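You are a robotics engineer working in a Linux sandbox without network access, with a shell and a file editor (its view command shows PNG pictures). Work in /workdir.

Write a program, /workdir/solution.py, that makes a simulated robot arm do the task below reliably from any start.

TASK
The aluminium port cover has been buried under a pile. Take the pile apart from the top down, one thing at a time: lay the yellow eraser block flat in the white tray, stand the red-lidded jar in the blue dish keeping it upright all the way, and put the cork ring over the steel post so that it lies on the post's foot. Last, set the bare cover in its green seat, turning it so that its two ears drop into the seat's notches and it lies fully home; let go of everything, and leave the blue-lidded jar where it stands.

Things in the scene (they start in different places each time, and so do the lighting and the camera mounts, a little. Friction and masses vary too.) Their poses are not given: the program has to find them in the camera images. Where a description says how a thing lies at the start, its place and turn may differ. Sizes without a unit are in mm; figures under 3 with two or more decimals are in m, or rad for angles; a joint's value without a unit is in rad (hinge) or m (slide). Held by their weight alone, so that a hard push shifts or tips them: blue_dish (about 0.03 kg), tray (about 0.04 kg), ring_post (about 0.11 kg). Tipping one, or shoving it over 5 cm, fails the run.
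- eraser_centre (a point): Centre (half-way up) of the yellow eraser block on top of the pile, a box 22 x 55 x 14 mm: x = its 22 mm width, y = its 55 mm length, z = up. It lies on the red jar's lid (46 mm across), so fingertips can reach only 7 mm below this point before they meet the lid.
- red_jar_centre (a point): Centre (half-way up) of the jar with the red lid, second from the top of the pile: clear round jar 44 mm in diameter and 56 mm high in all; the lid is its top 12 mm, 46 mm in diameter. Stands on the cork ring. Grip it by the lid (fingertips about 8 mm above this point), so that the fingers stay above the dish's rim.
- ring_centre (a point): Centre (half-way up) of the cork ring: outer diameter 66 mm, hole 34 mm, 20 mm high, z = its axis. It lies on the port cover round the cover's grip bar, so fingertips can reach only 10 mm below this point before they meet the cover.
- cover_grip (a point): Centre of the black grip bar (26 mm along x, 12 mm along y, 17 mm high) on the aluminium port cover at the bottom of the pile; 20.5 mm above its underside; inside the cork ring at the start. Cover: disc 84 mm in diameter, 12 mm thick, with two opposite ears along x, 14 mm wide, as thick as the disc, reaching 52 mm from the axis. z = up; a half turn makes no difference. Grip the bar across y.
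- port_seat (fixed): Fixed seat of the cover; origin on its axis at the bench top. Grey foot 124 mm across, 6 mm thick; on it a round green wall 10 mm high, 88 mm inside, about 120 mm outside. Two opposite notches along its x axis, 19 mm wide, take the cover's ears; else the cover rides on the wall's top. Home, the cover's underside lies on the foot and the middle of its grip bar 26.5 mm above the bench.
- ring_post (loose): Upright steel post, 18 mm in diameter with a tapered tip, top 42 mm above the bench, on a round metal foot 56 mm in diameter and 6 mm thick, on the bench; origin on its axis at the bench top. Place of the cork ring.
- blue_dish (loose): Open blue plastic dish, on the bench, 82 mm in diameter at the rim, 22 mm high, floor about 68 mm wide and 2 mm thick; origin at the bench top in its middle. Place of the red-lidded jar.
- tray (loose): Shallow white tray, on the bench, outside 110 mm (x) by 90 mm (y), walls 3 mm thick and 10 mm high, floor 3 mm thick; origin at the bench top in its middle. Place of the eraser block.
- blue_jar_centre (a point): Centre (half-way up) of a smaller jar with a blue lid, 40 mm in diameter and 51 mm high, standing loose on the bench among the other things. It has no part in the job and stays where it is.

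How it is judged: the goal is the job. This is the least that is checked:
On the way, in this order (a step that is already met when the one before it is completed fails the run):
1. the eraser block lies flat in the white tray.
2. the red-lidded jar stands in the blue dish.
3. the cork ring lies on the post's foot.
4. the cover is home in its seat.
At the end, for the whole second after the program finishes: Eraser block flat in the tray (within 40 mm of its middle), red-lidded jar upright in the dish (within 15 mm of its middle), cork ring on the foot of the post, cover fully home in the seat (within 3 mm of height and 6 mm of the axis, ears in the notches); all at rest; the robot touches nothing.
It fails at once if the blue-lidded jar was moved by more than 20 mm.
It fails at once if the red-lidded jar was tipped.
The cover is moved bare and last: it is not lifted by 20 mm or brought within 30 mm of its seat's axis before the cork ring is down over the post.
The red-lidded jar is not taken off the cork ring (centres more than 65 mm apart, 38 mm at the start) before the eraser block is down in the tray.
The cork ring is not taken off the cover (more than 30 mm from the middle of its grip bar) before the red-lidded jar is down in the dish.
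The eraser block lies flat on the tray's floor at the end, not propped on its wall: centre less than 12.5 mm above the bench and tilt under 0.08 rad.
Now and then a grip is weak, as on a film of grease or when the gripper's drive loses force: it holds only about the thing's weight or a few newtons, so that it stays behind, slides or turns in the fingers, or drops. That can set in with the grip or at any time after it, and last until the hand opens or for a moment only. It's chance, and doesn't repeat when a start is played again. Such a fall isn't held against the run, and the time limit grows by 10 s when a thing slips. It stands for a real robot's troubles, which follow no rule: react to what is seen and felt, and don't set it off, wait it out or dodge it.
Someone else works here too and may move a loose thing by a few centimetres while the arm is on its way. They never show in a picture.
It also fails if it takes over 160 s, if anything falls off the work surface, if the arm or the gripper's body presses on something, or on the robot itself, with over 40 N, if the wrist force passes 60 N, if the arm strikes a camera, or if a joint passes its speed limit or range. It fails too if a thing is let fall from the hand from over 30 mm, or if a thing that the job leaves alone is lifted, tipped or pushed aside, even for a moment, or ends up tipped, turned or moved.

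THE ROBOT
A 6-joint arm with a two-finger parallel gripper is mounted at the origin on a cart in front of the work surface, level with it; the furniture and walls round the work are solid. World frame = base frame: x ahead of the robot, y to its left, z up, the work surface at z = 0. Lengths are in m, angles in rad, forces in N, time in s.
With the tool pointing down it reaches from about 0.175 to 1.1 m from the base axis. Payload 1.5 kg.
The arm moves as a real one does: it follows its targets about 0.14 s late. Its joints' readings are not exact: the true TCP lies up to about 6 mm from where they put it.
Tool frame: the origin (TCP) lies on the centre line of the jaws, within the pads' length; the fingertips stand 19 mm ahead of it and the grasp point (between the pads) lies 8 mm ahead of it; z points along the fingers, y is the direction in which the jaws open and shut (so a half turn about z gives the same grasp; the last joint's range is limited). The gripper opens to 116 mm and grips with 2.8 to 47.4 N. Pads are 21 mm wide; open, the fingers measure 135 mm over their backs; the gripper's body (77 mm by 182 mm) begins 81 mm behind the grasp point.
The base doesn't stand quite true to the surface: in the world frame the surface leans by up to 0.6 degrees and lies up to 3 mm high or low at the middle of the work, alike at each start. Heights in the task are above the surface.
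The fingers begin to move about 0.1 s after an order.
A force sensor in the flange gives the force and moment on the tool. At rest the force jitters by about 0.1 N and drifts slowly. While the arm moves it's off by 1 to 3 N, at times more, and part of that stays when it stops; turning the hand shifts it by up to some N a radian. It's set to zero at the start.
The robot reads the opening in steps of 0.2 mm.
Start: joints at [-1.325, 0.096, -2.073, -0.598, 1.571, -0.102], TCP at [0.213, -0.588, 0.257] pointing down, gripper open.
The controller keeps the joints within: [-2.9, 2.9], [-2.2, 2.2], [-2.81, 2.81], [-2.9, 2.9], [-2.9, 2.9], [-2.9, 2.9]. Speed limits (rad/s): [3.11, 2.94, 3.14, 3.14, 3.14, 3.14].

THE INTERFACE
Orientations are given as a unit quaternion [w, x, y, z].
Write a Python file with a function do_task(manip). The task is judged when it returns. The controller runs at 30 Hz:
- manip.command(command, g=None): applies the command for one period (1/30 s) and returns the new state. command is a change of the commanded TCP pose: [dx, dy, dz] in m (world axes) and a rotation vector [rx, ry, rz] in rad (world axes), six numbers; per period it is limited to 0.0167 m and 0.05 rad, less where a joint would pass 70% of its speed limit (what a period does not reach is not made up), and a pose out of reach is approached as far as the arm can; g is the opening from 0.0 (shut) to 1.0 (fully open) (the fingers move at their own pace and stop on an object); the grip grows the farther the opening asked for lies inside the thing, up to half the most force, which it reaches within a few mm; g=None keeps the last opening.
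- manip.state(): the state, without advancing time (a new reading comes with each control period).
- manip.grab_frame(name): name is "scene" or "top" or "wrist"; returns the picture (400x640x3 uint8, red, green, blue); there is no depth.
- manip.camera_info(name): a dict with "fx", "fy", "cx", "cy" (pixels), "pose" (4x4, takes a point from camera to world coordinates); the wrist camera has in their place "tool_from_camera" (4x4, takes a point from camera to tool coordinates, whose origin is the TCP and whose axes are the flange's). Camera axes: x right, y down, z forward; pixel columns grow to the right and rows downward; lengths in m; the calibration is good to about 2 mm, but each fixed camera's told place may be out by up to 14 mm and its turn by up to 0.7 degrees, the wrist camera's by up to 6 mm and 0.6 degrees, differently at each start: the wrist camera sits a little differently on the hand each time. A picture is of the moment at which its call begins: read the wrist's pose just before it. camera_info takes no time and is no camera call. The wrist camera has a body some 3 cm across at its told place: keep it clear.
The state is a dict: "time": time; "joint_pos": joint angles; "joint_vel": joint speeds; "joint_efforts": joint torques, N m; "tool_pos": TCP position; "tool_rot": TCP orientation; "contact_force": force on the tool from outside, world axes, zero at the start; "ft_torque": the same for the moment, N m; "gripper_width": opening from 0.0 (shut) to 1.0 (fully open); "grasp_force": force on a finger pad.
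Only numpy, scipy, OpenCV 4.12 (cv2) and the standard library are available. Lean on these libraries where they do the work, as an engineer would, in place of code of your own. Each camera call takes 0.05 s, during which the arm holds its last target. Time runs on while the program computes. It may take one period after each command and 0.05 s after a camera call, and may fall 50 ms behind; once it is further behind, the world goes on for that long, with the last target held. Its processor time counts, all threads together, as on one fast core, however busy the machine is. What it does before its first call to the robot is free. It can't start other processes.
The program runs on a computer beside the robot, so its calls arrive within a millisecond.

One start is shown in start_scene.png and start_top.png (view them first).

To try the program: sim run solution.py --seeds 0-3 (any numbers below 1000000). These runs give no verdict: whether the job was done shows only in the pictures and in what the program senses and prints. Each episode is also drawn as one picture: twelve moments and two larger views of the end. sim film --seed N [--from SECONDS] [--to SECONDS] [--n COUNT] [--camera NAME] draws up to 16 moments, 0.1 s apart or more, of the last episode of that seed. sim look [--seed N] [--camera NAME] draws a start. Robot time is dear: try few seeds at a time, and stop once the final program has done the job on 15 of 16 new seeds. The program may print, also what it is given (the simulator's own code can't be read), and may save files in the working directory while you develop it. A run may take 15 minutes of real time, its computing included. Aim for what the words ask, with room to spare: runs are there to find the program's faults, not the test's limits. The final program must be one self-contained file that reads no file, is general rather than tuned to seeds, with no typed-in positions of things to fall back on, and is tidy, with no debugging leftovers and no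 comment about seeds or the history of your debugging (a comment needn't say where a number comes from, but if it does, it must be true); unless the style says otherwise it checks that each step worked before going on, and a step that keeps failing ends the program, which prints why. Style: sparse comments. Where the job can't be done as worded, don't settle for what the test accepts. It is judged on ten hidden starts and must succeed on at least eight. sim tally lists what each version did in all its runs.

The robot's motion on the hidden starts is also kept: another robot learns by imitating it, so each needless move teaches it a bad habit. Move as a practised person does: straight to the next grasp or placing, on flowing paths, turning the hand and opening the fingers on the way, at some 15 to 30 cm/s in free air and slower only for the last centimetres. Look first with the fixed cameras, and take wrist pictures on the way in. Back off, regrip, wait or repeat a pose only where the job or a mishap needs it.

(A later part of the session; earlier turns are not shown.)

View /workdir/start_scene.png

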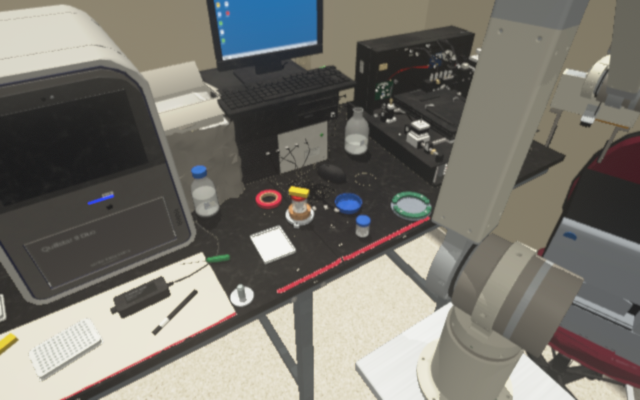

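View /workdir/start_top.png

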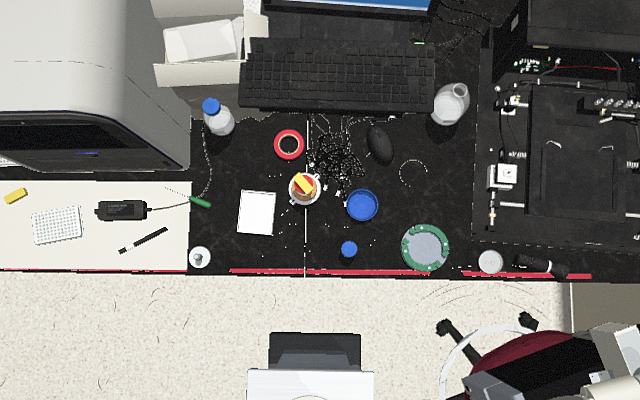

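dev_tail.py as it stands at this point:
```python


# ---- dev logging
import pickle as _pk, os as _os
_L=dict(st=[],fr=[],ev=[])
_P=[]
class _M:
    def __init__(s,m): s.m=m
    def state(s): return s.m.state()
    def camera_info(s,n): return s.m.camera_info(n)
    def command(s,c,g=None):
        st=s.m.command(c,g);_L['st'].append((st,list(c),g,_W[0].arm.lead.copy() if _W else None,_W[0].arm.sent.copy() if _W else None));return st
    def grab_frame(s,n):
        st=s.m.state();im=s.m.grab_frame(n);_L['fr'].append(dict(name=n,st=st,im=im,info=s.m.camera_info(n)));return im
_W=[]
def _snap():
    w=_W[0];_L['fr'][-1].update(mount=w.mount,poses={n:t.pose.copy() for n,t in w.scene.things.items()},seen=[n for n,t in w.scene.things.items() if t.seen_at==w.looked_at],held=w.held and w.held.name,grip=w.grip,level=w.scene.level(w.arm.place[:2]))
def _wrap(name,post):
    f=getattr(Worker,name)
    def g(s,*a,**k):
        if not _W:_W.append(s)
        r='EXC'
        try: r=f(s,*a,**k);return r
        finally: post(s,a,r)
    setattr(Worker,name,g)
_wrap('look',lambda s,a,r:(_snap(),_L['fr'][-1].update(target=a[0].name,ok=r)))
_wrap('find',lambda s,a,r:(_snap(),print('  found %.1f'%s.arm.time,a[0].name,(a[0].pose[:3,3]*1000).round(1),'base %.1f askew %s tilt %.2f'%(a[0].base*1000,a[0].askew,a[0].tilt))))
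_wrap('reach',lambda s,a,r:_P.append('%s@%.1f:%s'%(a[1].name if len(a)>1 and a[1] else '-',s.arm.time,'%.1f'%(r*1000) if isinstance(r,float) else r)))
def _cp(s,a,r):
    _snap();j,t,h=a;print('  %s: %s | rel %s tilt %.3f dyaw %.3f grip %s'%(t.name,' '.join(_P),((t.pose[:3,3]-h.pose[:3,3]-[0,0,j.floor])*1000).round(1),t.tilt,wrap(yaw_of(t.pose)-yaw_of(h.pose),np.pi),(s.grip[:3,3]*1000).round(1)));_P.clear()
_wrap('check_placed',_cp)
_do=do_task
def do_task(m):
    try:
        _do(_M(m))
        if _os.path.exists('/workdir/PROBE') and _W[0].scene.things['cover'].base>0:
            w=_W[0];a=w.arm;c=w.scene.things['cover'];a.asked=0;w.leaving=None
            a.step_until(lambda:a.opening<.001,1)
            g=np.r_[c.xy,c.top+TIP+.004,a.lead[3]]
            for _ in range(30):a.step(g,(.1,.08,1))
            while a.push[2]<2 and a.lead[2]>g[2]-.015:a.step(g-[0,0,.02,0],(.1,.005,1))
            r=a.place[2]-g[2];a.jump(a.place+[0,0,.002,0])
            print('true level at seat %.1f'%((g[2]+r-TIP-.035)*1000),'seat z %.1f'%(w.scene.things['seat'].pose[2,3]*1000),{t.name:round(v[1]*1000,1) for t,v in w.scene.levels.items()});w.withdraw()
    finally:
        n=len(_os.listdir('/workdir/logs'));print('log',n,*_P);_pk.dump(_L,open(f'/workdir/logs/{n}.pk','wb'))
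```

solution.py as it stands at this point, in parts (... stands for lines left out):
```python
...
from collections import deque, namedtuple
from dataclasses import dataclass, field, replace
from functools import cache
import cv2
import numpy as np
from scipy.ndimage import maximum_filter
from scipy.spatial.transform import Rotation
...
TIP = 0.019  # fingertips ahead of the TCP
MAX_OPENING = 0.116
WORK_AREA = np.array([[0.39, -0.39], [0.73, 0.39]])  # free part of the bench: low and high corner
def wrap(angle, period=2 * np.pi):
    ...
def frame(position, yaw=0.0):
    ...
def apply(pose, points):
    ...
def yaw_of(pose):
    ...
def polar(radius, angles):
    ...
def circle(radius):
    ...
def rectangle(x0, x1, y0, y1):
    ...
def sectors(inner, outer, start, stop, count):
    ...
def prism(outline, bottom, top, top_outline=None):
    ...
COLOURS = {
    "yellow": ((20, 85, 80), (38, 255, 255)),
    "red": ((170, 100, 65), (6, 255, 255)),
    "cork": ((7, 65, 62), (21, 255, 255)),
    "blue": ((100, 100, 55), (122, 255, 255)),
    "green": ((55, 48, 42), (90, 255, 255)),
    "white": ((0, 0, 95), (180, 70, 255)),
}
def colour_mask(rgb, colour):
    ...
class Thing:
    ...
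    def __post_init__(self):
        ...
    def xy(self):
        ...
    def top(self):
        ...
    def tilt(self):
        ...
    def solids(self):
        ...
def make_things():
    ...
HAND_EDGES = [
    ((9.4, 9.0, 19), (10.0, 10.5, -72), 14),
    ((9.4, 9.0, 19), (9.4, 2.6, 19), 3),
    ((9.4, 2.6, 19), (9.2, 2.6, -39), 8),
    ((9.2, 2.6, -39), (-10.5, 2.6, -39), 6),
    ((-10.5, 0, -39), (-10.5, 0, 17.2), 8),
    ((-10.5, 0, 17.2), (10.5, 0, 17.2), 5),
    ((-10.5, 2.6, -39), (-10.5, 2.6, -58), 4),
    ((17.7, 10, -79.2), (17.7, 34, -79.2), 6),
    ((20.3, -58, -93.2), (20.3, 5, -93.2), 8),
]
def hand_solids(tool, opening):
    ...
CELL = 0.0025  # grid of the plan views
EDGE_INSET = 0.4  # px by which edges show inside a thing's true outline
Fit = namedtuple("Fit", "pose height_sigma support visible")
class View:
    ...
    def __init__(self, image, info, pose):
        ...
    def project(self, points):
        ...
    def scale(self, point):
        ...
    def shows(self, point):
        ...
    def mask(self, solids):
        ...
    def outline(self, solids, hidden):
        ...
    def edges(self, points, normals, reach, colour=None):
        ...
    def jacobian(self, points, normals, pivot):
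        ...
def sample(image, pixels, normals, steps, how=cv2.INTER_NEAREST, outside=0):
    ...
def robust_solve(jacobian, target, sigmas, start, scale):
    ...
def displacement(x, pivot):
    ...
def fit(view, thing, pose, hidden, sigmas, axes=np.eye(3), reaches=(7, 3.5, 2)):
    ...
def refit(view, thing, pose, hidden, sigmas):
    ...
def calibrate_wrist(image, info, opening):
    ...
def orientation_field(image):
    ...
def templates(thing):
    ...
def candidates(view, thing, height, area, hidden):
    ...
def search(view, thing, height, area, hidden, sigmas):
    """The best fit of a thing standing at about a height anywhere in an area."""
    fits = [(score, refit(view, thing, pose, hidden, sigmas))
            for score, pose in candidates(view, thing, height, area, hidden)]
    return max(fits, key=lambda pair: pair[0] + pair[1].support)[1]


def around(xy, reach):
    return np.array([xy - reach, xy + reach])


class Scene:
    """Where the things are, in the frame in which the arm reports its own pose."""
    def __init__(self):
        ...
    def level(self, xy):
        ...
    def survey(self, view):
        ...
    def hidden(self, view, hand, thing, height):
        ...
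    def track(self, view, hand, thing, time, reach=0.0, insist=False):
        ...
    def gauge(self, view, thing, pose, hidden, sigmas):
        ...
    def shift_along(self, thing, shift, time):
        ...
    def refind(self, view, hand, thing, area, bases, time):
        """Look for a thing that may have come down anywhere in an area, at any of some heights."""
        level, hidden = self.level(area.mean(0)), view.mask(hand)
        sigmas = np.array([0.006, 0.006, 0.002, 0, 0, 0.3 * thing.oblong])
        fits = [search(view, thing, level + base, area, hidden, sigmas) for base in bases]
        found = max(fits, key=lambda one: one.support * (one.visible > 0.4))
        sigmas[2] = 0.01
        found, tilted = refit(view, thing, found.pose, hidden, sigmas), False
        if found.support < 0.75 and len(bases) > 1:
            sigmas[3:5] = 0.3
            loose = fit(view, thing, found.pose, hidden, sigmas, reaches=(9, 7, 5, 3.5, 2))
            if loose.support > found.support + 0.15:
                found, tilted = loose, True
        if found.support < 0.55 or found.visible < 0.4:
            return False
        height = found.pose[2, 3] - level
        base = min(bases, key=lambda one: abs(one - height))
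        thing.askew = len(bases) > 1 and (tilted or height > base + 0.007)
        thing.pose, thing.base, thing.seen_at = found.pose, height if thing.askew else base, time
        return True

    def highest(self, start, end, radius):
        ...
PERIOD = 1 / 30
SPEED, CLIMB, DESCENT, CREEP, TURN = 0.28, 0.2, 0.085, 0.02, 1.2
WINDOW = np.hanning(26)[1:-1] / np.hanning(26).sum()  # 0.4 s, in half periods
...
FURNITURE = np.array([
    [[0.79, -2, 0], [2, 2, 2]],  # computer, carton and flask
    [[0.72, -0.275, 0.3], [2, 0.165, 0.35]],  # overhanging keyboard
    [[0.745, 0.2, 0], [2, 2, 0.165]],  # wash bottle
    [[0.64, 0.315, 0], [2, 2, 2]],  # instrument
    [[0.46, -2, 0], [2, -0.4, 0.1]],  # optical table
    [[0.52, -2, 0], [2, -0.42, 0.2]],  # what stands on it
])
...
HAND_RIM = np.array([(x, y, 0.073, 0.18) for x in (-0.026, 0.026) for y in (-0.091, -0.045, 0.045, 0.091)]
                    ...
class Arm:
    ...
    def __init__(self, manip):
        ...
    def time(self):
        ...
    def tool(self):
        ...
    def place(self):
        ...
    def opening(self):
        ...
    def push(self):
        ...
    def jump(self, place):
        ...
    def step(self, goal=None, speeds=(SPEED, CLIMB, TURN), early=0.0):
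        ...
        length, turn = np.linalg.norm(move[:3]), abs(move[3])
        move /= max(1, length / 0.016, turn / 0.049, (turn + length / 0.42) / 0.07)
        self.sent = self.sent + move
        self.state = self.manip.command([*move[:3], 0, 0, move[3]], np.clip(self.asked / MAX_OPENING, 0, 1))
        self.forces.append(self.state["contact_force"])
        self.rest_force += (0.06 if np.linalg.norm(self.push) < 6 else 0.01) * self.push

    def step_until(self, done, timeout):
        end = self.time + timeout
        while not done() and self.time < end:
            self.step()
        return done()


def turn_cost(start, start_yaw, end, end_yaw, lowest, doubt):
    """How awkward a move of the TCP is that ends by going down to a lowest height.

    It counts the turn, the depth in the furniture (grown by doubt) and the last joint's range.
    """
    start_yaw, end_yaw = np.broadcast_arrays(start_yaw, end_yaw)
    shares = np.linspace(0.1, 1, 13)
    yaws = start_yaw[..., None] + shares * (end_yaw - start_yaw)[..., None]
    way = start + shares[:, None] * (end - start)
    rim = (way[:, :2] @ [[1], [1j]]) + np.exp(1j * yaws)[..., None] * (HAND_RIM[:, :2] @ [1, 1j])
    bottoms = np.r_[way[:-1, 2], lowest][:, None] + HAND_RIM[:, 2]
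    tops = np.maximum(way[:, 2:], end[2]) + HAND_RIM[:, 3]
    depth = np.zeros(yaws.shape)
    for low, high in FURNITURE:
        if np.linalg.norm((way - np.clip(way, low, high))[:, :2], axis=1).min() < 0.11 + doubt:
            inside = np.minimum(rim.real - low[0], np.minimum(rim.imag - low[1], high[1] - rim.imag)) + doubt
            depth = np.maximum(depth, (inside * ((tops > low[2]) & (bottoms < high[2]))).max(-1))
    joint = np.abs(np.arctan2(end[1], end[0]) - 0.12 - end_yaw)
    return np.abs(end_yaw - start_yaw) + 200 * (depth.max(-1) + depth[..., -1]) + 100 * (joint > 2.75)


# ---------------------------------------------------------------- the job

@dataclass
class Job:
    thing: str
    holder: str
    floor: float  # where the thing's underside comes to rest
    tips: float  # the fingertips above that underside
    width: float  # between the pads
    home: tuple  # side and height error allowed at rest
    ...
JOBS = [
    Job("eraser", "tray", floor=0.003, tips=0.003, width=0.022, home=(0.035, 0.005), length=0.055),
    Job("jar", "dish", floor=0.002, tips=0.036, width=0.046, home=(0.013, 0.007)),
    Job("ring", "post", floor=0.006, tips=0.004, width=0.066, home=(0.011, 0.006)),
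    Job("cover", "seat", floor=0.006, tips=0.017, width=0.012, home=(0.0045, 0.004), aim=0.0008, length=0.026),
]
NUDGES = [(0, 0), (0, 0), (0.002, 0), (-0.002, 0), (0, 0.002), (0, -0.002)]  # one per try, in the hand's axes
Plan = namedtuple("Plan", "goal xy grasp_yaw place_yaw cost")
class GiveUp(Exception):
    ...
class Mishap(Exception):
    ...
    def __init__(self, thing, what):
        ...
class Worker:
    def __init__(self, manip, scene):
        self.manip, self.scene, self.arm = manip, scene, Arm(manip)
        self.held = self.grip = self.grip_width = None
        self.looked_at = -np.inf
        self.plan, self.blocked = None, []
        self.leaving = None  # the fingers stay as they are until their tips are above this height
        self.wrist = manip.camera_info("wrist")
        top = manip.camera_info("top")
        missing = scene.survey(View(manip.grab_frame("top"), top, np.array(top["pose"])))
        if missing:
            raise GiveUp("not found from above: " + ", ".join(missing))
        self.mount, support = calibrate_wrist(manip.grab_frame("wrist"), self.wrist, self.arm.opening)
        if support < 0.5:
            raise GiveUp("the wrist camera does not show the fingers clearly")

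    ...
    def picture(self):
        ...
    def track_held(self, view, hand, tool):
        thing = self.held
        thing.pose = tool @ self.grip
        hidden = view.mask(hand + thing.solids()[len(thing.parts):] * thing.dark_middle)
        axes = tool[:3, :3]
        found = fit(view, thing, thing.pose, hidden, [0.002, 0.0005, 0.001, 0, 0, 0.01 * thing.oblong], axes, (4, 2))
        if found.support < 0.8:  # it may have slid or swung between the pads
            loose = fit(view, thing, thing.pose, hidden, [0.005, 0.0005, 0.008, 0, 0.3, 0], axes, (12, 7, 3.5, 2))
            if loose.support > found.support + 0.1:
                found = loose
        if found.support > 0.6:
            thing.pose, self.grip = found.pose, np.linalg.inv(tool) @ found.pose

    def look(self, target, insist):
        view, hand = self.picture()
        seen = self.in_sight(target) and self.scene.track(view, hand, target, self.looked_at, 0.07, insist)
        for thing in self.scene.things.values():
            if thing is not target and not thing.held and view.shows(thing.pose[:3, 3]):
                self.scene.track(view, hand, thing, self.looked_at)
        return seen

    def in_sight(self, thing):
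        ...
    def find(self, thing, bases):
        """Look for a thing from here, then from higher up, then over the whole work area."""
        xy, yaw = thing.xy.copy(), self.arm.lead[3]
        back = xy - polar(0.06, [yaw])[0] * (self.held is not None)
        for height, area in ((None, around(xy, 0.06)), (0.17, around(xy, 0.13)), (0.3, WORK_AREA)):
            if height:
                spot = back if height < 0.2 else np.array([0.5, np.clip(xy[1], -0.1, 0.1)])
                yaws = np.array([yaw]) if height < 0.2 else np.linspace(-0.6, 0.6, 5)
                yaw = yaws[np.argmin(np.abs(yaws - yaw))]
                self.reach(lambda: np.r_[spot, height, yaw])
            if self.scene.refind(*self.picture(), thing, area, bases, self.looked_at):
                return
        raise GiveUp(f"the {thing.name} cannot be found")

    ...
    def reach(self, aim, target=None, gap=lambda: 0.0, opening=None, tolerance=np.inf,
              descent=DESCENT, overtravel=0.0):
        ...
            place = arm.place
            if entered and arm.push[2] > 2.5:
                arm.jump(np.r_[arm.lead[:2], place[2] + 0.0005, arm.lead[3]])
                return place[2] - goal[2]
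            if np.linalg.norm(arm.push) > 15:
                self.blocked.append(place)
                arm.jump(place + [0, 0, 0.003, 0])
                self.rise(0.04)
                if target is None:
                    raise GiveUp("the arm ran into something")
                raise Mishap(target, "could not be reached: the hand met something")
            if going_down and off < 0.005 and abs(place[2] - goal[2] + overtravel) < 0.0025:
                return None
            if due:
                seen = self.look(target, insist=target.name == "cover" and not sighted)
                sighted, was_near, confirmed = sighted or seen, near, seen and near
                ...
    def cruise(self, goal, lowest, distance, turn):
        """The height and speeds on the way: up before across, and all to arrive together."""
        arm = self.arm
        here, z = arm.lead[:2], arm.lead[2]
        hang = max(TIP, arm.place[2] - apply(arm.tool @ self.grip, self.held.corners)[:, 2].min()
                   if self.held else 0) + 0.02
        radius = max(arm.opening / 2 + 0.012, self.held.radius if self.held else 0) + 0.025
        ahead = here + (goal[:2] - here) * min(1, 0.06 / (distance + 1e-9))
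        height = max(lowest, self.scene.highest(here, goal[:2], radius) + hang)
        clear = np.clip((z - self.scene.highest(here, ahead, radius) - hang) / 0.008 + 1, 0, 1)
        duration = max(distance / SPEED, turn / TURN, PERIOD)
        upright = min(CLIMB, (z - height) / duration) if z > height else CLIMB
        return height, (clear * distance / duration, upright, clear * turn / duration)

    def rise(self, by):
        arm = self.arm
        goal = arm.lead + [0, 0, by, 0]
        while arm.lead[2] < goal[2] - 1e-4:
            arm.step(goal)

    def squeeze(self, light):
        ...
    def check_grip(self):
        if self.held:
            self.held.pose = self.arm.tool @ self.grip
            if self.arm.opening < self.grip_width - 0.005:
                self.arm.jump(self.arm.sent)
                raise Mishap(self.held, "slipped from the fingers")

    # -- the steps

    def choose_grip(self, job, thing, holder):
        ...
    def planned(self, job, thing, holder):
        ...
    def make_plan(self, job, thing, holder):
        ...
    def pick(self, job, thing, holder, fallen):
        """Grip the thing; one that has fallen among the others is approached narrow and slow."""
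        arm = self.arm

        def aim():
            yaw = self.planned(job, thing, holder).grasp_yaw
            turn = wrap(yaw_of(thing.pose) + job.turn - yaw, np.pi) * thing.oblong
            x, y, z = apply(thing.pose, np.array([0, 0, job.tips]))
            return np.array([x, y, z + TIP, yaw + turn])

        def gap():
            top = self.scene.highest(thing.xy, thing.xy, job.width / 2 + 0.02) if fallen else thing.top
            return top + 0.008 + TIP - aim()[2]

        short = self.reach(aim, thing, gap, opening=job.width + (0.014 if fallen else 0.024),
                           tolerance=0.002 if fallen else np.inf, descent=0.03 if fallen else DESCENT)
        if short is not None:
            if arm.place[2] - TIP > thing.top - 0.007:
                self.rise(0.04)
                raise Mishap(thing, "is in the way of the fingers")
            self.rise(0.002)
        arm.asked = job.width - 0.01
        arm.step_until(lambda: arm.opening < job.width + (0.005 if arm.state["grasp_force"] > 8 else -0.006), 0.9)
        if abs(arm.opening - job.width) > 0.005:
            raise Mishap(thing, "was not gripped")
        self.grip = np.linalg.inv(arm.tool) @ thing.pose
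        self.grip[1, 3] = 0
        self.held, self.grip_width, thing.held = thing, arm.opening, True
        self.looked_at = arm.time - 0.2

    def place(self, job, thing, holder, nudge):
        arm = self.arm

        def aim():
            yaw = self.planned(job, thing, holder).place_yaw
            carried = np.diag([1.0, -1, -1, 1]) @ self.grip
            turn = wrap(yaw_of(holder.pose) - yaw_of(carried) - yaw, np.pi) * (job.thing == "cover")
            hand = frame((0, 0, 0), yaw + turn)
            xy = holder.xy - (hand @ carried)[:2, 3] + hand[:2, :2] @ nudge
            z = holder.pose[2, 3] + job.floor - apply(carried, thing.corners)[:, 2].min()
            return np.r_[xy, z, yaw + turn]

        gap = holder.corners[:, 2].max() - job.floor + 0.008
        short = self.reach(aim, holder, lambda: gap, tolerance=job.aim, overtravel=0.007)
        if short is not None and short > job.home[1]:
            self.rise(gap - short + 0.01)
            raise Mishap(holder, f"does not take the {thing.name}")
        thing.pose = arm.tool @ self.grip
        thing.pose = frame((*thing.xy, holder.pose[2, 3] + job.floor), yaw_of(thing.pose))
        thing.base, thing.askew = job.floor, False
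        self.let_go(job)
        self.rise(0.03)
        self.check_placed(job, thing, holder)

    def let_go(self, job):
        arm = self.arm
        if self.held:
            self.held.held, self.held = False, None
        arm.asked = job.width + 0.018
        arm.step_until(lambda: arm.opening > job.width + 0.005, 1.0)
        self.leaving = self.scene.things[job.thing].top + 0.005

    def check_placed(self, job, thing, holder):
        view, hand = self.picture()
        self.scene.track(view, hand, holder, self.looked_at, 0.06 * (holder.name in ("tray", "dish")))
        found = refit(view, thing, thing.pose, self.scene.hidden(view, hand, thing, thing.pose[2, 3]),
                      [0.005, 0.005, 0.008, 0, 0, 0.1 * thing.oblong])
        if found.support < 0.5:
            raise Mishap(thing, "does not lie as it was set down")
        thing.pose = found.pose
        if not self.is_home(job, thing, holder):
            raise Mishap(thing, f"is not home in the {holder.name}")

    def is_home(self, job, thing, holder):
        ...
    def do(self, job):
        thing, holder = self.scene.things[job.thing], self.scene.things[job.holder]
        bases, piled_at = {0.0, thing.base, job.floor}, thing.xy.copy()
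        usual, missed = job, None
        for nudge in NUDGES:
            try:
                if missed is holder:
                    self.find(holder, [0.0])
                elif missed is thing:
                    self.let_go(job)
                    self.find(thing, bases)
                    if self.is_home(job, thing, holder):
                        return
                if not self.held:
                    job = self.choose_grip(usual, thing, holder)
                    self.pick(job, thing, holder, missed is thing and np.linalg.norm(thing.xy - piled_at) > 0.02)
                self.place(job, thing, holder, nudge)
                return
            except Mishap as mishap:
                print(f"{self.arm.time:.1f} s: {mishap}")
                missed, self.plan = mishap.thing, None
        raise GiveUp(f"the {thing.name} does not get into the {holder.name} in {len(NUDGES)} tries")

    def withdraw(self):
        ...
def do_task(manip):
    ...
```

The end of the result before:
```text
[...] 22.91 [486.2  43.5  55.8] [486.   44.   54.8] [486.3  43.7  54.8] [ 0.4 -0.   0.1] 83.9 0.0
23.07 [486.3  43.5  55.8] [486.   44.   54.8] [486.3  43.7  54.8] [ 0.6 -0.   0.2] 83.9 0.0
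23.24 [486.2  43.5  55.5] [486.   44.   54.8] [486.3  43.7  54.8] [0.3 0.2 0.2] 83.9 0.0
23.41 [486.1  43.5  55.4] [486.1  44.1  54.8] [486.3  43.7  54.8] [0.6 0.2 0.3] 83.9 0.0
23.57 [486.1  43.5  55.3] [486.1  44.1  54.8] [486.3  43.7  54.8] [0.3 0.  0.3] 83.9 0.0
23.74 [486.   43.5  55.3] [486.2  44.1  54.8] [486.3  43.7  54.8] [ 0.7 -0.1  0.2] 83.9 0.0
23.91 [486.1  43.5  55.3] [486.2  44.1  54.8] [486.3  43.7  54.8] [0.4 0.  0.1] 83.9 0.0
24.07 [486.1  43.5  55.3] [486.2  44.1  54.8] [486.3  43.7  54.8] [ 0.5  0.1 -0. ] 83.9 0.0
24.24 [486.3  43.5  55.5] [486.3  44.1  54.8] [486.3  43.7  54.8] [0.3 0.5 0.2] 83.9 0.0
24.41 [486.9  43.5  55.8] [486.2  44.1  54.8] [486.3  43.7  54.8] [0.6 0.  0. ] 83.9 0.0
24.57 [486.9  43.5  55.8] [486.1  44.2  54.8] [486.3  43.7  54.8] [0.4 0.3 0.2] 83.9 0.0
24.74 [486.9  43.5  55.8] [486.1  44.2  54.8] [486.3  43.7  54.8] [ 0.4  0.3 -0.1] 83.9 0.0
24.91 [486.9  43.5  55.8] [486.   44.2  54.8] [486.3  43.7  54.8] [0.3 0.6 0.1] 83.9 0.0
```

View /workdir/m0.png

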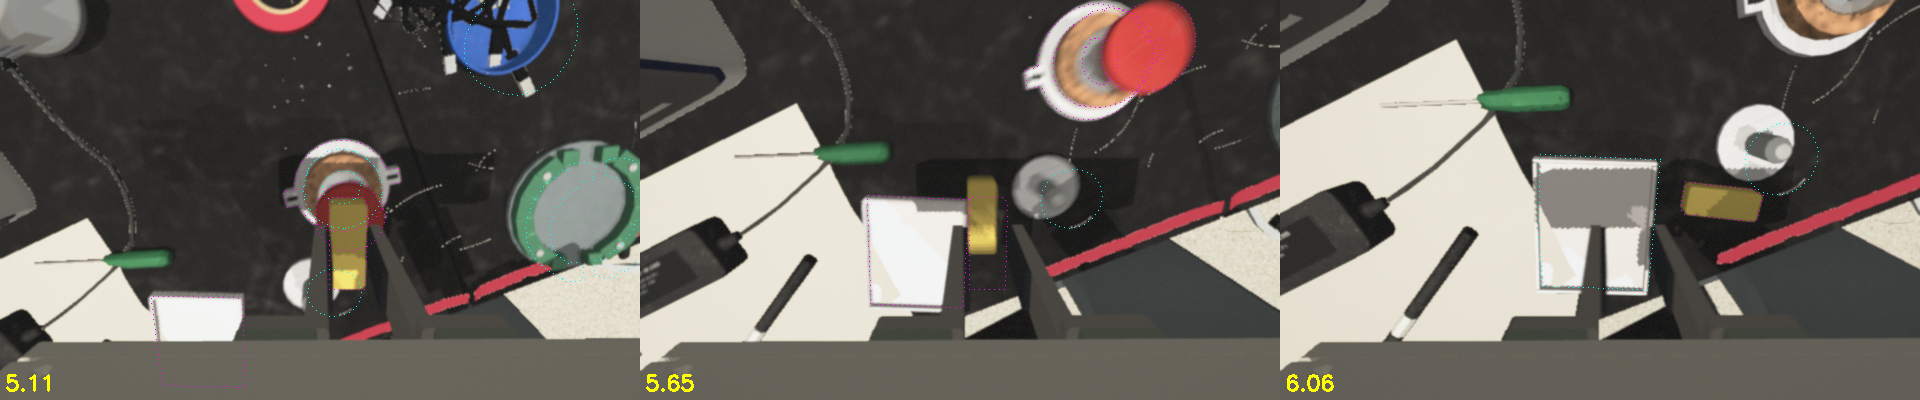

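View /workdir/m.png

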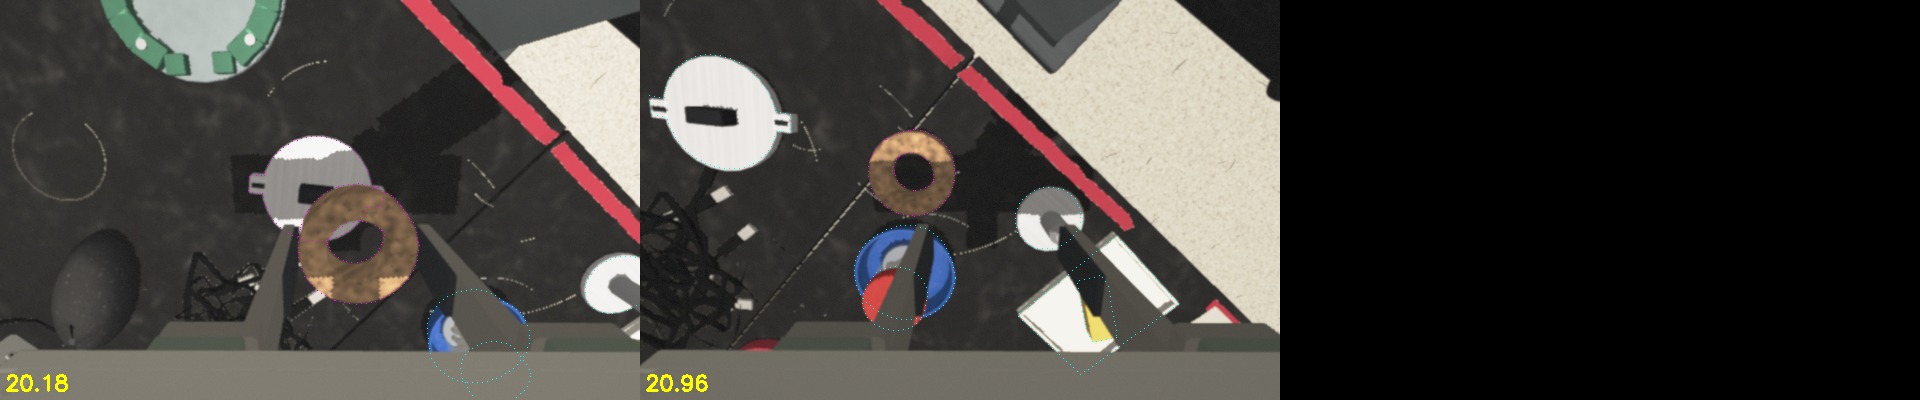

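```bash
cd /workdir && python3 - <<'E'
exec(open('ed.py').read())
rep('''        self.leaving = self.scene.things[job.thing].top + 0.005
''','')
rep('''        usual, missed = job, None
        for nudge''','''        usual, missed = job, None
        self.plan = None
        for nudge''') if 0 else None
rep('''                    if self.is_home(job, thing, holder):
                        return
''','''                    if self.is_home(job, thing, holder):
                        break
''')
rep('''                self.place(job, thing, holder, nudge)
                return
''','''                self.place(job, thing, holder, nudge)
                break
''')
rep('''        raise GiveUp(f"the {thing.name} does not get into the {holder.name} in {len(NUDGES)} tries")
''','''        else:
            raise GiveUp(f"the {thing.name} does not get to the {holder.name} in {len(NUDGES)} tries")
        self.leaving = thing.top + 0.005
''')
rep("((None, around(xy, 0.06)), (0.17, around(xy, 0.13))","((None, around(xy, 0.09)), (0.17, around(xy, 0.14))")
rep('''            if self.scene.refind(*self.picture(), thing, area, bases, self.looked_at):
                return
''','''            view, hand = self.picture()
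            if self.scene.refind(view, hand, thing, area, bases, self.looked_at):
                for other in self.scene.things.values():  # a fall may have knocked the neighbours
                    if not other.held and 0.02 < np.linalg.norm(other.xy - thing.xy) < 0.11 and self.in_sight(other):
                        self.scene.track(view, hand, other, self.looked_at, 0.03)
                return
''')
save()
E
cat solution.py dev_tail.py inject.py > dev.py; sim run dev.py --seeds 40,41
```

```text
seed 40: ran (16.18 s, 1.07 s of it while the program computed)
  peaks (forces smoothed over 0.04 s; joint_speed as a share of its limit): {'wrist_N': 11.7, 'joint_speed': 0.25}
  printed:
      inject eraser 5.5 [522. 155. 112.]
    5.8 s: the eraser slipped from the fingers
      found 6.3 eraser [478.9 193.2   6.4] base 0.0 askew False tilt 0.00
    11.2 s: the tray does not take the eraser
      found 11.3 tray [471.1 297.9   4.3] base 0.0 askew False tilt 0.00
    12.3 s: the tray does not take the eraser
      found 12.4 tray [472.8 298.7   4.5] base 0.0 askew False tilt 0.00
    13.5 s: the tray does not take the eraser
      found 13.6 tray [473.7 299.6   4.5] base 0.0 askew False tilt 0.00
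    13.7 s: the tray does not take the eraser
      found 13.8 tray [473.5 299.8   4.5] base 0.0 askew False tilt 0.00
    14.8 s: the tray does not take the eraser
    stopped: the eraser does not get to the tray in 6 tries
    log 44 eraser@4.4:None tray@5.8:EXC eraser@9.1:None tray@11.1:6.4 tray@12.2:6.7 tray@13.4:8.0 tray@13.6:8.3 tray@14.7:8.5
seed 41: ran (32.05 s, 0.88 s of it while the program computed)
  peaks (forces smoothed over 0.04 s; joint_speed as a share of its limit): {'wrist_N': 16.63, 'joint_speed': 0.56}; upsets: ['tray was moved 15 mm at 4.7 s']
  printed:
      inject eraser 4.75 [535. -16. 116.]
    5.1 s: the eraser slipped from the fingers
      found 5.5 eraser [466.8  10.4   9.4] base 3.0 askew False tilt 0.00
      eraser: eraser@3.7:None tray@5.1:EXC eraser@7.5:None tray@10.2:1.3 | rel [ 0.7 -0.1  1. ] tilt 0.000 dyaw 0.885 grip [-0.5 -0.2 23.7]
      jar: jar@13.2:None dish@15.7:-0.4 | rel [ 1.3 -0.2 -0.4] tilt 0.000 dyaw 0.000 grip [-0.4  0.1 57. ]
      inject ring 19.2 [521. -20.  87.]
    19.5 s: the ring slipped from the fingers
      found 19.9 ring [498.6  34.3   5.1] base 0.0 askew False tilt 0.00
      ring: ring@18.1:None post@19.5:EXC ring@22.2:None post@25.0:-2.1 | rel [-0.1  0.  -1.8] tilt 0.000 dyaw 0.000 grip [-0.3  0.  24.5]
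      inject cover 29.31 [ 529. -166.   57.]
    29.6 s: the cover slipped from the fingers
      found 30.0 cover [ 494.  -251.7   13.7] base 6.0 askew False tilt 0.00
    done
    log 43 cover@27.9:None seat@29.6:EXC
seed 40 drawn, picture: /workdir/pics/film_49_40.png
seed 41 drawn, picture: /workdir/pics/film_49_41.png
2 run
```

```bash
cd /workdir && python3 show.py 44 t 5 13; python3 show.py 44 s 8.5 11.3 | awk 'NR%3==0'; python3 show.py 43 i 28 31; cp m.png m0.png; python3 show.py 44 i 6 13
```

View /workdir/m.png

View /workdir/pics/film_49_41.png

```text
5.22 [553.8 103.5 132.3] tray True [467.5 292.5   2.9] 154.3 lev 5.8 (array([-0.6,  0. , 22.8]), array([ 0., -0.])) ['jar', 'cover', 'tray']
5.77 [490.5 226.5 111.8] tray True [467.6 290.6   6.5] 156.9 lev 5.5 (array([-0.6,  0. , 22.8]), array([ 0., -0.])) ['jar', 'cover', 'tray']
6.12 [468.2 277.5  75. ] None None   lev 4.4  ['eraser', 'tray', 'post']
6.67 [477.2 267.7  94.8] eraser True [478.8 191.8   5.4] 165.2 lev 6.1  ['eraser', 'tray', 'post']
6.98 [481.5 202.7  97.9] eraser True [479.5 192.6   8. ] 163.0 lev 5.1  ['eraser', 'jar', 'cover', 'tray', 'post']
7.35 [479.9 193.4  82.4] eraser True [479.1 193.2   7.1] 160.5 lev 4.9  ['eraser', 'jar', 'cover', 'tray', 'post']
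7.70 [479.5 192.6  70.8] eraser True [479.4 193.6   7. ] 159.8 lev 4.8  ['eraser', 'jar', 'cover', 'tray', 'post']
9.72 [479.9 194.1  39.5] tray True [469.2 295.6   6.2] 157.9 lev 5.4 (array([ 0.4, -0.2, 22.3]), array([-0.,  0.])) ['tray', 'post']
10.10 [478.  229.2  89.1] tray True [468.4 291.7   7.1] 158.3 lev 6.1 (array([ 2.9, -1.1, 17. ]), array([-5.4,  0. ])) ['tray', 'post']
10.45 [468.3 292.   66.2] tray True [469.2 296.7   4.8] 157.7 lev 4.6 (array([ 2.9, -1.3, 17.2]), array([-5.4,  0. ])) ['tray', 'post']
10.78 [466.7 292.8  43.2] tray True [468.9 296.4   4. ] 157.8 lev 4.4 (array([ 2.8, -1.4, 17. ]), array([-5.4,  0. ])) ['tray', 'post']
11.17 [467.2 297.   32.9] None None   lev 4.4 (array([ 3.5, -1.6, 16.6]), array([-5.4,  0. ])) ['tray']
11.50 [466.5 296.7  44.3] tray True [471.3 297.9   5.5] 157.8 lev 5.5 (array([ 3. , -1.6, 16.4]), array([-5.4, -0. ])) ['tray', 'post']
11.85 [469.8 298.2  51.6] tray True [471.4 298.    4.3] 157.8 lev 4.5 (array([ 3.1, -1.6, 16.4]), array([-5.4, -0. ])) ['tray', 'post']
12.33 [470.9 298.8  32.9] None None   lev 4.5 (array([ 3.6, -1.6, 16.2]), array([-5.4,  0. ])) ['tray']
12.67 [470.8 298.8  45.5] tray True [473.  298.8   5.6] 157.8 lev 5.6 (array([ 4.8, -2.1, 13.1]), array([-10.,   0.])) ['tray', 'post']
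8.58 [478.  192.2  43.1] [479.5 194.2  39.3] [479.4 193.6  34.2] [-0.5 -0.2  0.6] 36.1 0.1
8.68 [477.7 192.2  39.9] [479.7 194.3  36.5] [479.4 193.6  32.2] [-0.2 -0.2  0. ] 36.1 0.0
8.78 [477.4 192.1  36.8] [479.8 194.4  34.1] [479.4 193.6  30.2] [-0.   0.1  0.1] 36.1 0.0
8.88 [478.4 192.5  34.7] [479.9 194.5  32. ] [479.4 193.6  29. ] [-0.6  0.2  0.2] 36.1 0.1
8.98 [479.5 193.3  33.1] [480.  194.6  30.2] [479.4 193.6  29. ] [-0.1 -0.6  0.2] 36.1 0.0
9.08 [479.9 193.8  31.5] [480.  194.6  29.2] [479.4 193.6  29. ] [-0.2 -0.3 -0.1] 36.1 0.0
9.18 [479.8 194.   30.3] [479.9 194.6  29. ] [479.4 193.6  29. ] [-0.3 -0.1  0.1] 36.1 0.0
9.28 [479.8 194.1  29.8] [479.9 194.6  29. ] [479.4 193.6  29. ] [-0.4 -0.3  0.4] 31.6 0.0
9.38 [479.9 194.1  29.8] [479.9 194.5  29. ] [479.4 193.6  35.6] [-0.3 -0.2  0.1] 23.4 22.2
9.48 [479.9 194.1  29.8] [479.8 194.5  30.9] [479.4 193.6  55.6] [-0.5 -0.1  0.1] 23.4 22.2
9.58 [480.1 194.2  30.1] [479.8 194.4  40.1] [479.4 193.6  75.6] [-0.4 -0.1 -0.6] 23.4 22.2
9.68 [479.7 194.1  35.5] [479.8 194.5  57.4] [478.5 203.5  89.3] [-0.7  0.2 -1.4] 23.4 22.2
9.83 [481.6 195.2  60.8] [479.  202.3  82.1] [474.3 243.9  90.1] [ 0.  -1.6  0.8] 23.4 22.2
9.93 [480.4 200.   76.4] [477.1 221.2  88.5] [471.3 271.8  80.1] [ 0.5 -1.7  0.3] 23.4 22.2
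10.03 [478.8 214.3  86.2] [474.4 247.4  86.5] [468.7 295.6  71.5] [ 0.6 -1.2  0.8] 23.4 22.2
10.18 [476.5 251.4  88.9] [470.4 283.3  75. ] [465.3 291.6  58.7] [0.2 0.1 1.3] 23.4 22.2
10.28 [472.5 273.5  81.8] [468.3 293.4  66.4] [465.3 291.6  50.3] [ 0.8  0.3 -0.7] 23.4 22.2
10.38 [469.9 288.3  72.8] [466.6 293.6  58.1] [465.3 291.6  43.9] [0.3 0.9 0.1] 23.4 22.2
10.58 [467.4 292.7  55. ] [465.7 292.8  44.9] [466.  296.6  35.9] [-0.4 -0.3 -0.2] 23.4 22.2
10.68 [467.6 292.8  49.8] [465.9 294.6  39.9] [466.  296.6  33.3] [-0.1 -0.2  0.3] 23.4 22.2
10.78 [466.7 292.8  43.2] [466.3 297.1  35.1] [466.  296.6  30.6] [ 0.5 -0.  -0.5] 23.6 18.3
10.93 [464.2 294.4  35. ] [466.3 297.4  32.2] [465.7 296.1  28.3] [-0.4 -0.5 -0.5] 23.6 17.2
11.03 [465.2 295.9  33.1] [466.2 297.2  30.1] [465.7 296.1  26.3] [-1.4 -1.6  3.9] 23.6 17.2
11.13 [467.  296.9  32.8] [466.1 296.9  33.6] [465.7 296.1  46.8] [-2.1 -1.1  8.5] 23.6 17.2
```

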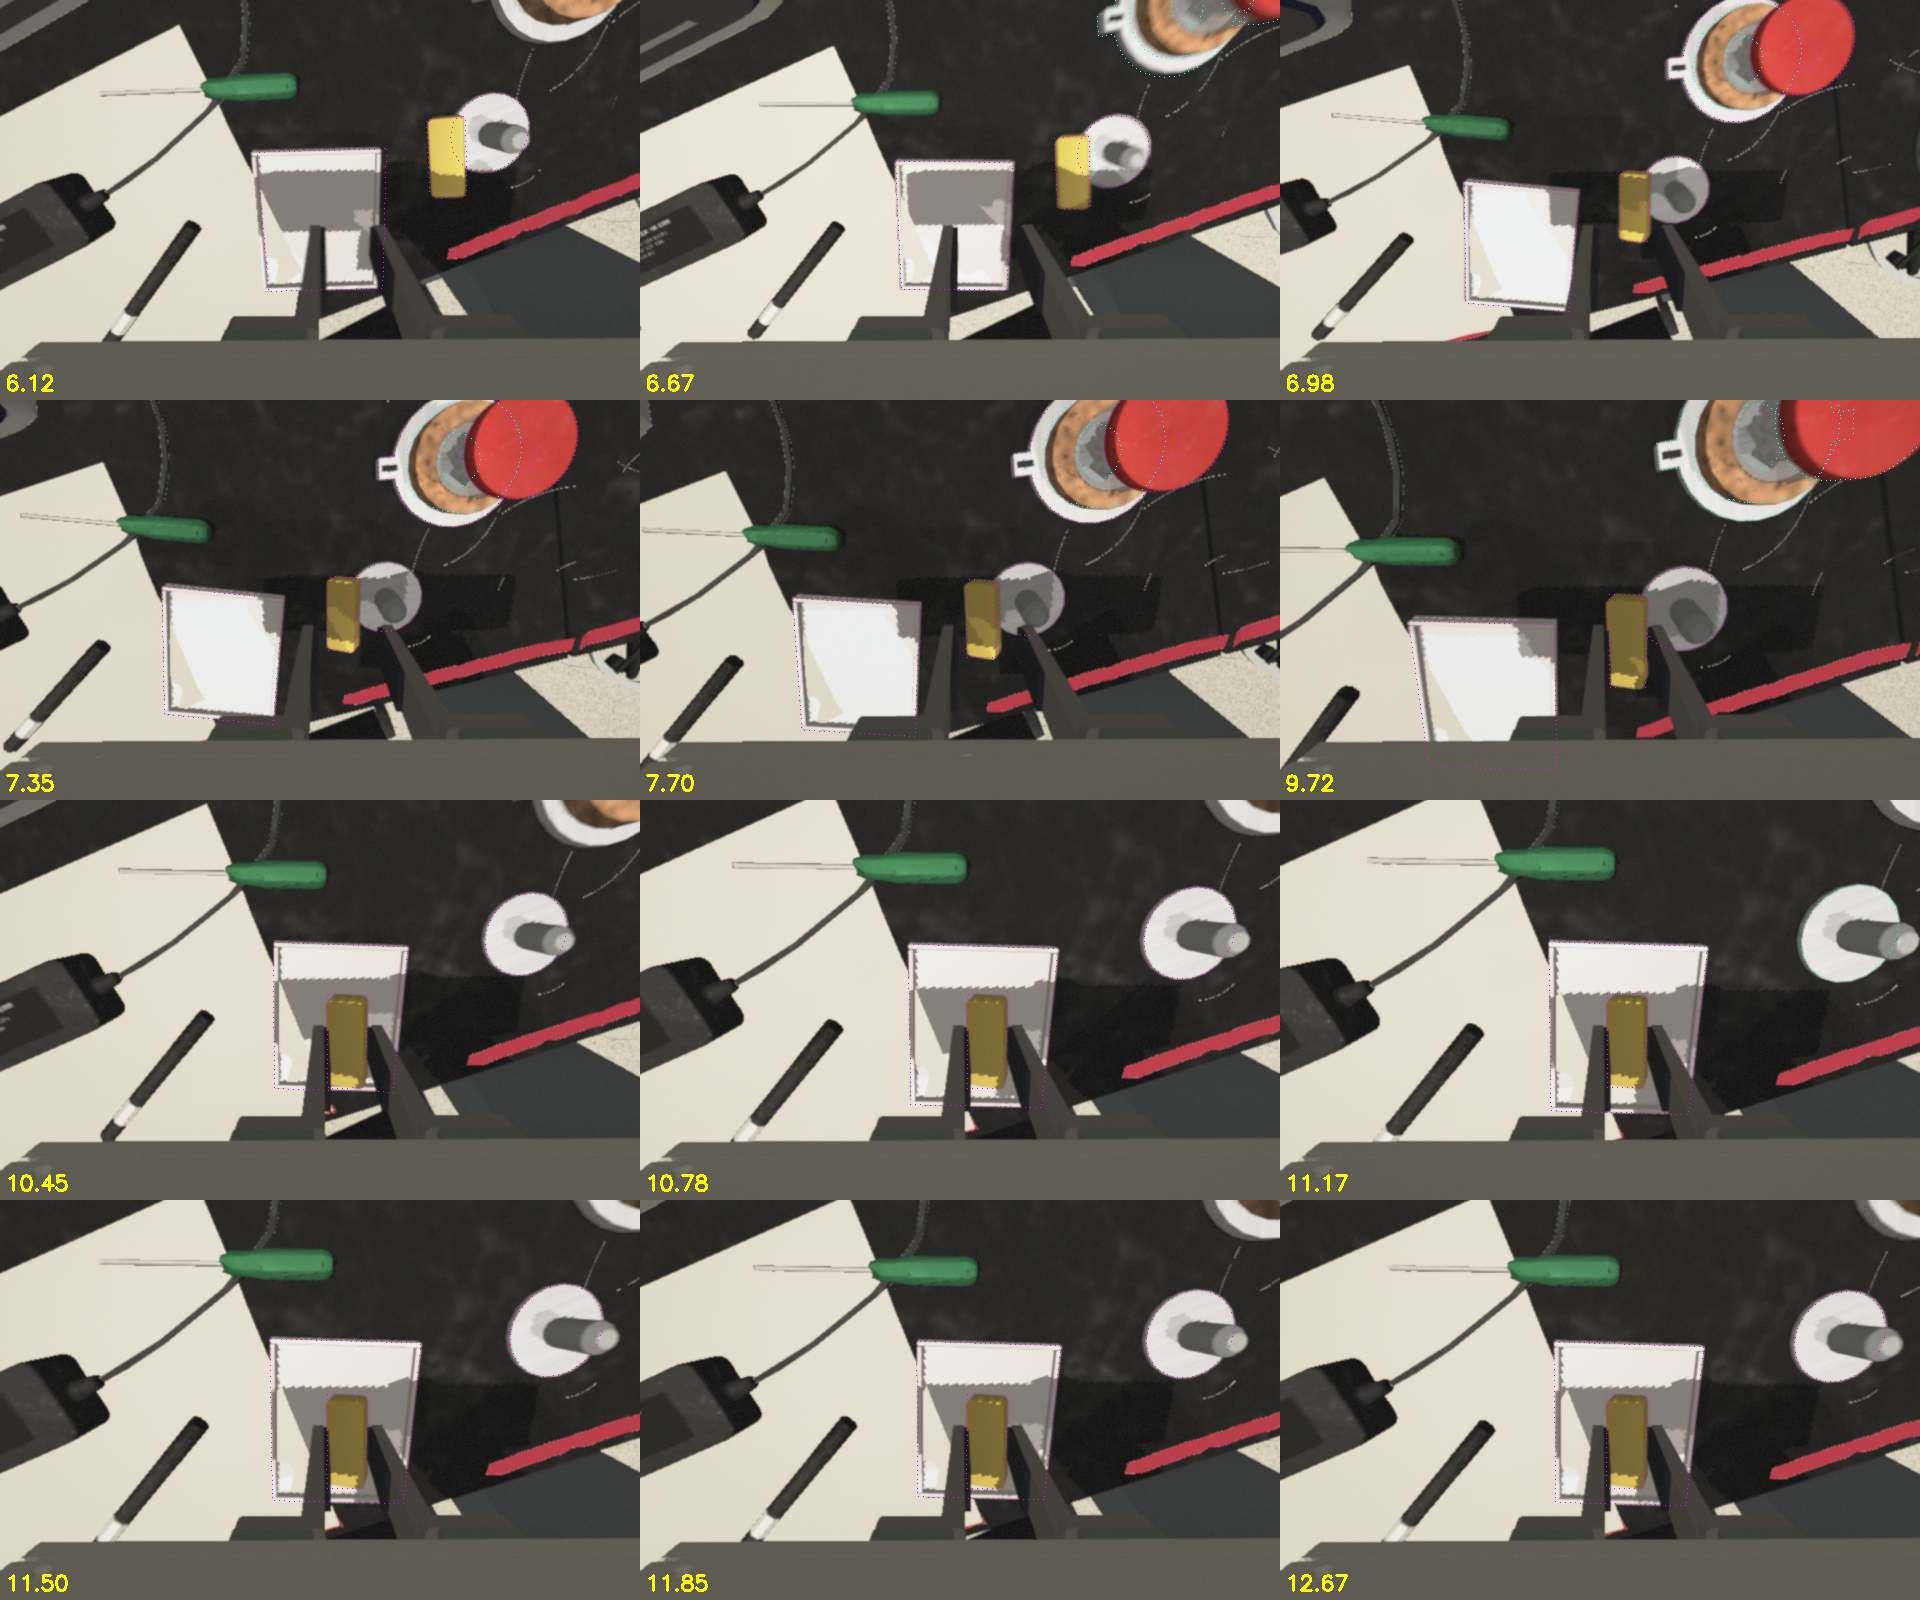

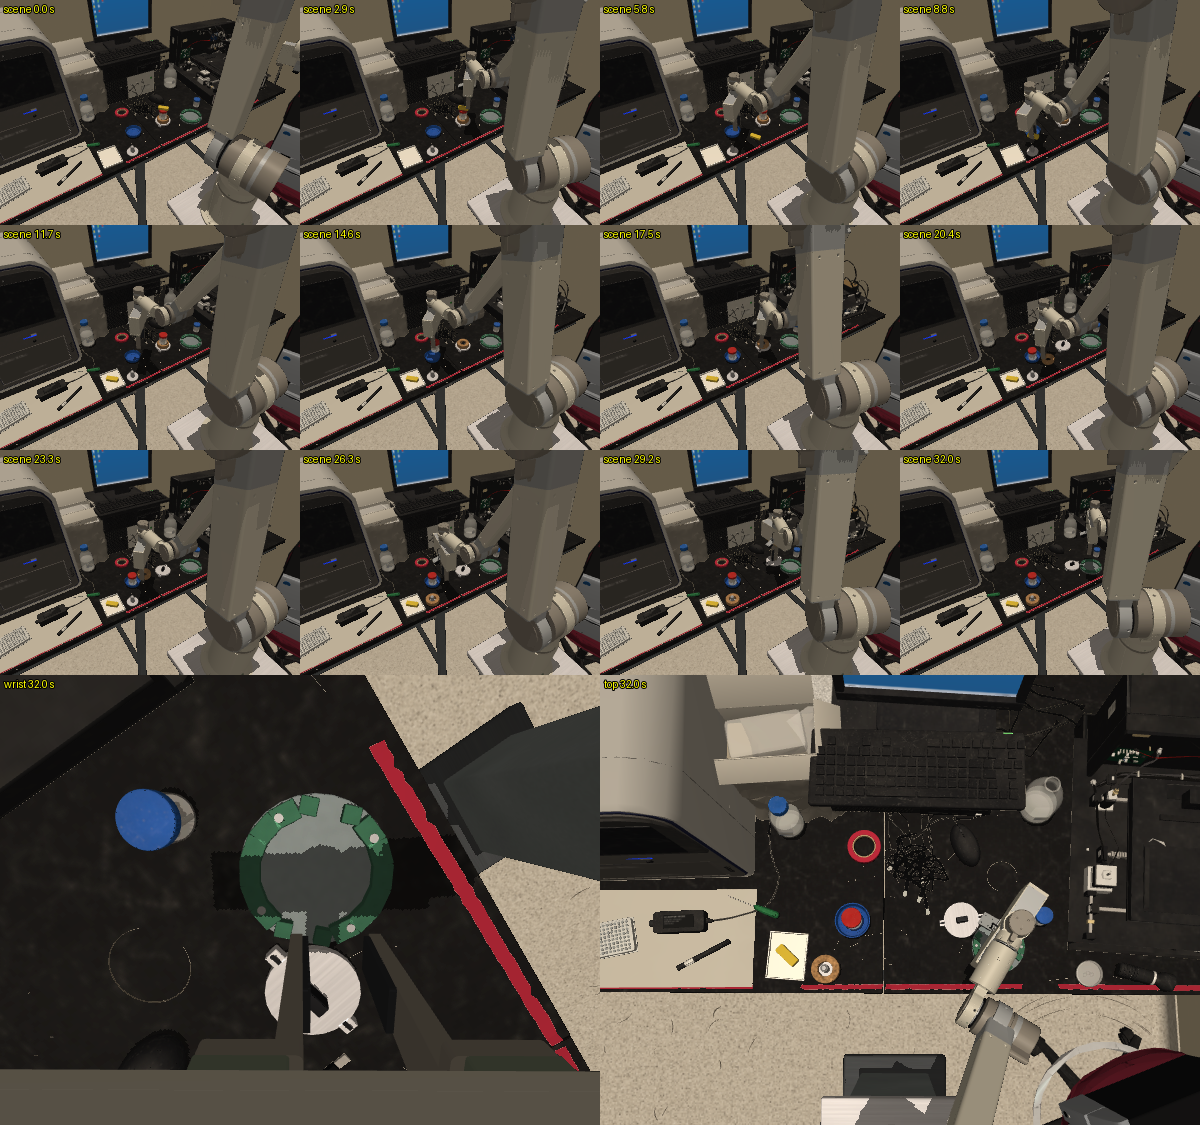

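```bash
cd /workdir && python3 - <<'E'
exec(open('ed.py').read())
rep('''def around(xy, reach):''','''def shows_bar(view, cover, pose):
    """Whether the black grip bar is there: without it, a cover looks like the seat's floor."""
    bar = view.mask([apply(pose, cover.extras[0])]) > 0
    disc = (view.mask([apply(pose, cover.parts[0])]) > 0) & ~bar
    return bar.any() and disc.any() and np.median(view.image[bar]) < 0.5 * np.median(view.image[disc])


def around(xy, reach):''')
rep('''        if found.support < 0.55 or found.visible < 0.4:
            return False
        height''','''        if found.support < 0.55 or found.visible < 0.4:
            return False
        if thing.name == "cover" and not shows_bar(view, thing, found.pose):
            return False
        height''')
rep('''            if loose.support > found.support + 0.1:
                found = loose
''','''            lowest = [apply(one.pose, thing.corners)[:, 2].min() for one in (loose, found)]
            if loose.support > found.support + 0.1 and lowest[0] < lowest[1] + 0.002:
                found = loose
''')
rep("# it may have slid or swung between the pads","# it may have slid down or swung between the pads")
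rep("    home: tuple  # side","    snag: float  # a touch higher than this over the floor is on the holder's rim\n    home: tuple  # side")
between("JOBS = [","NUDGES =",'''JOBS = [
    Job("eraser", "tray", floor=0.003, tips=0.003, width=0.022, snag=np.inf, home=(0.035, 0.005), length=0.055),
    Job("jar", "dish", floor=0.002, tips=0.036, width=0.046, snag=0.013, home=(0.013, 0.007)),
    Job("ring", "post", floor=0.006, tips=0.004, width=0.066, snag=0.015, home=(0.011, 0.006)),
    Job("cover", "seat", floor=0.006, tips=0.017, width=0.012, snag=0.006, home=(0.0045, 0.004),
        aim=0.0008, length=0.026),
]
''')
rep("short > job.home[1]","short > job.snag")
rep('''            self.held.pose = self.arm.tool @ self.grip
            if self.arm.opening < self.grip_width - 0.005:
                self.arm.jump(self.arm.sent)
''','''            self.held.pose = self.arm.tool @ self.grip
            if self.arm.state["grasp_force"] > 0.5:
                self.last_felt = self.held.pose
            if self.arm.opening < self.grip_width - 0.005:
                self.arm.jump(self.arm.sent)
                self.held.pose = self.last_felt
''')
rep("self.held = self.grip = self.grip_width = None","self.held = self.grip = self.grip_width = self.last_felt = None")
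rep("self.held, self.grip_width, thing.held = thing, arm.opening, True","self.held, self.grip_width, self.last_felt, thing.held = thing, arm.opening, thing.pose, True")
rep('''            view, hand = self.picture()
            if self.scene.refind(''','''            self.arm.settle()
            view, hand = self.picture()
            if self.scene.refind(''')
rep('''            self.step()
        return done()
''','''            self.step()

    def settle(self):
        self.step_until(lambda: np.linalg.norm((self.place - self.lead)[:3]) < 0.004, 1.0)
''')
rep('''        arm = self.arm
        self.rise(0.04)
        arm.step_until(lambda: abs(arm.place[2] - arm.lead[2]) < 0.002, 1.0)
''','''        self.rise(0.04)
        self.arm.settle()
''')
save()
E
grep -n "step_until" solution.py; cat > t6.py <<'E'
import pickle,glob
from solution import *
def tool(s):
    W=frame(s['tool_pos']);W[:3,:3]=Rotation.from_quat(s['tool_rot'],scalar_first=True).as_matrix();return W
c=make_things()['cover']
for n in range(31,45):
    L=pickle.load(open(f'logs/{n}.pk','rb'));r=[];F=[f for f in L['fr'] if 'poses' in f and f['name']=='wrist']
    for f in F:
        v=View(f['im'],f['info'],tool(f['st'])@f['mount'])
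        def ratio(p):
            bar=v.mask([apply(p,c.extras[0])])>0;disc=(v.mask([apply(p,c.parts[0])])>0)&~bar
            return round(float(np.median(v.image[bar])/np.median(v.image[disc])),2)
        if f.get('target')=='cover' and f['ok']==True or (f is F[-1] and n not in(32,41,42,44)):r.append(ratio(f['poses']['cover']))
    print(n,r)
E
python3 t6.py
```

```text
607:    def step_until(self, done, timeout):
613:        self.step_until(lambda: np.linalg.norm((self.place - self.lead)[:3]) < 0.004, 1.0)
930:        arm.step_until(lambda: arm.opening < job.width + (0.005 if arm.state["grasp_force"] > 8 else -0.006), 0.9)
967:        arm.step_until(lambda: arm.opening > job.width + 0.005, 1.0)
31 [0.22, 0.32, 0.32, 0.28, 0.2, 0.21]
32 []
33 [0.2, 0.23, 0.22, 0.26, 0.23, 0.23, 0.22]
34 [0.59, 0.38, 0.33, 0.2, 0.2, 0.2]
35 [0.3, 0.29, 0.19, 0.24]
36 [0.49, 0.45, 0.51, 0.57, 0.52]
37 [0.19, 0.25, 0.21, 0.24]
38 [0.35, 0.24, 0.34, 0.44, 0.37, 0.49, 0.44]
39 [0.85, 0.37, 0.47, 0.37]
40 [0.2, 0.37, 0.53, 0.45]
41 []
42 []
43 [0.31, 0.32, 0.24, 0.98]
44 []
```

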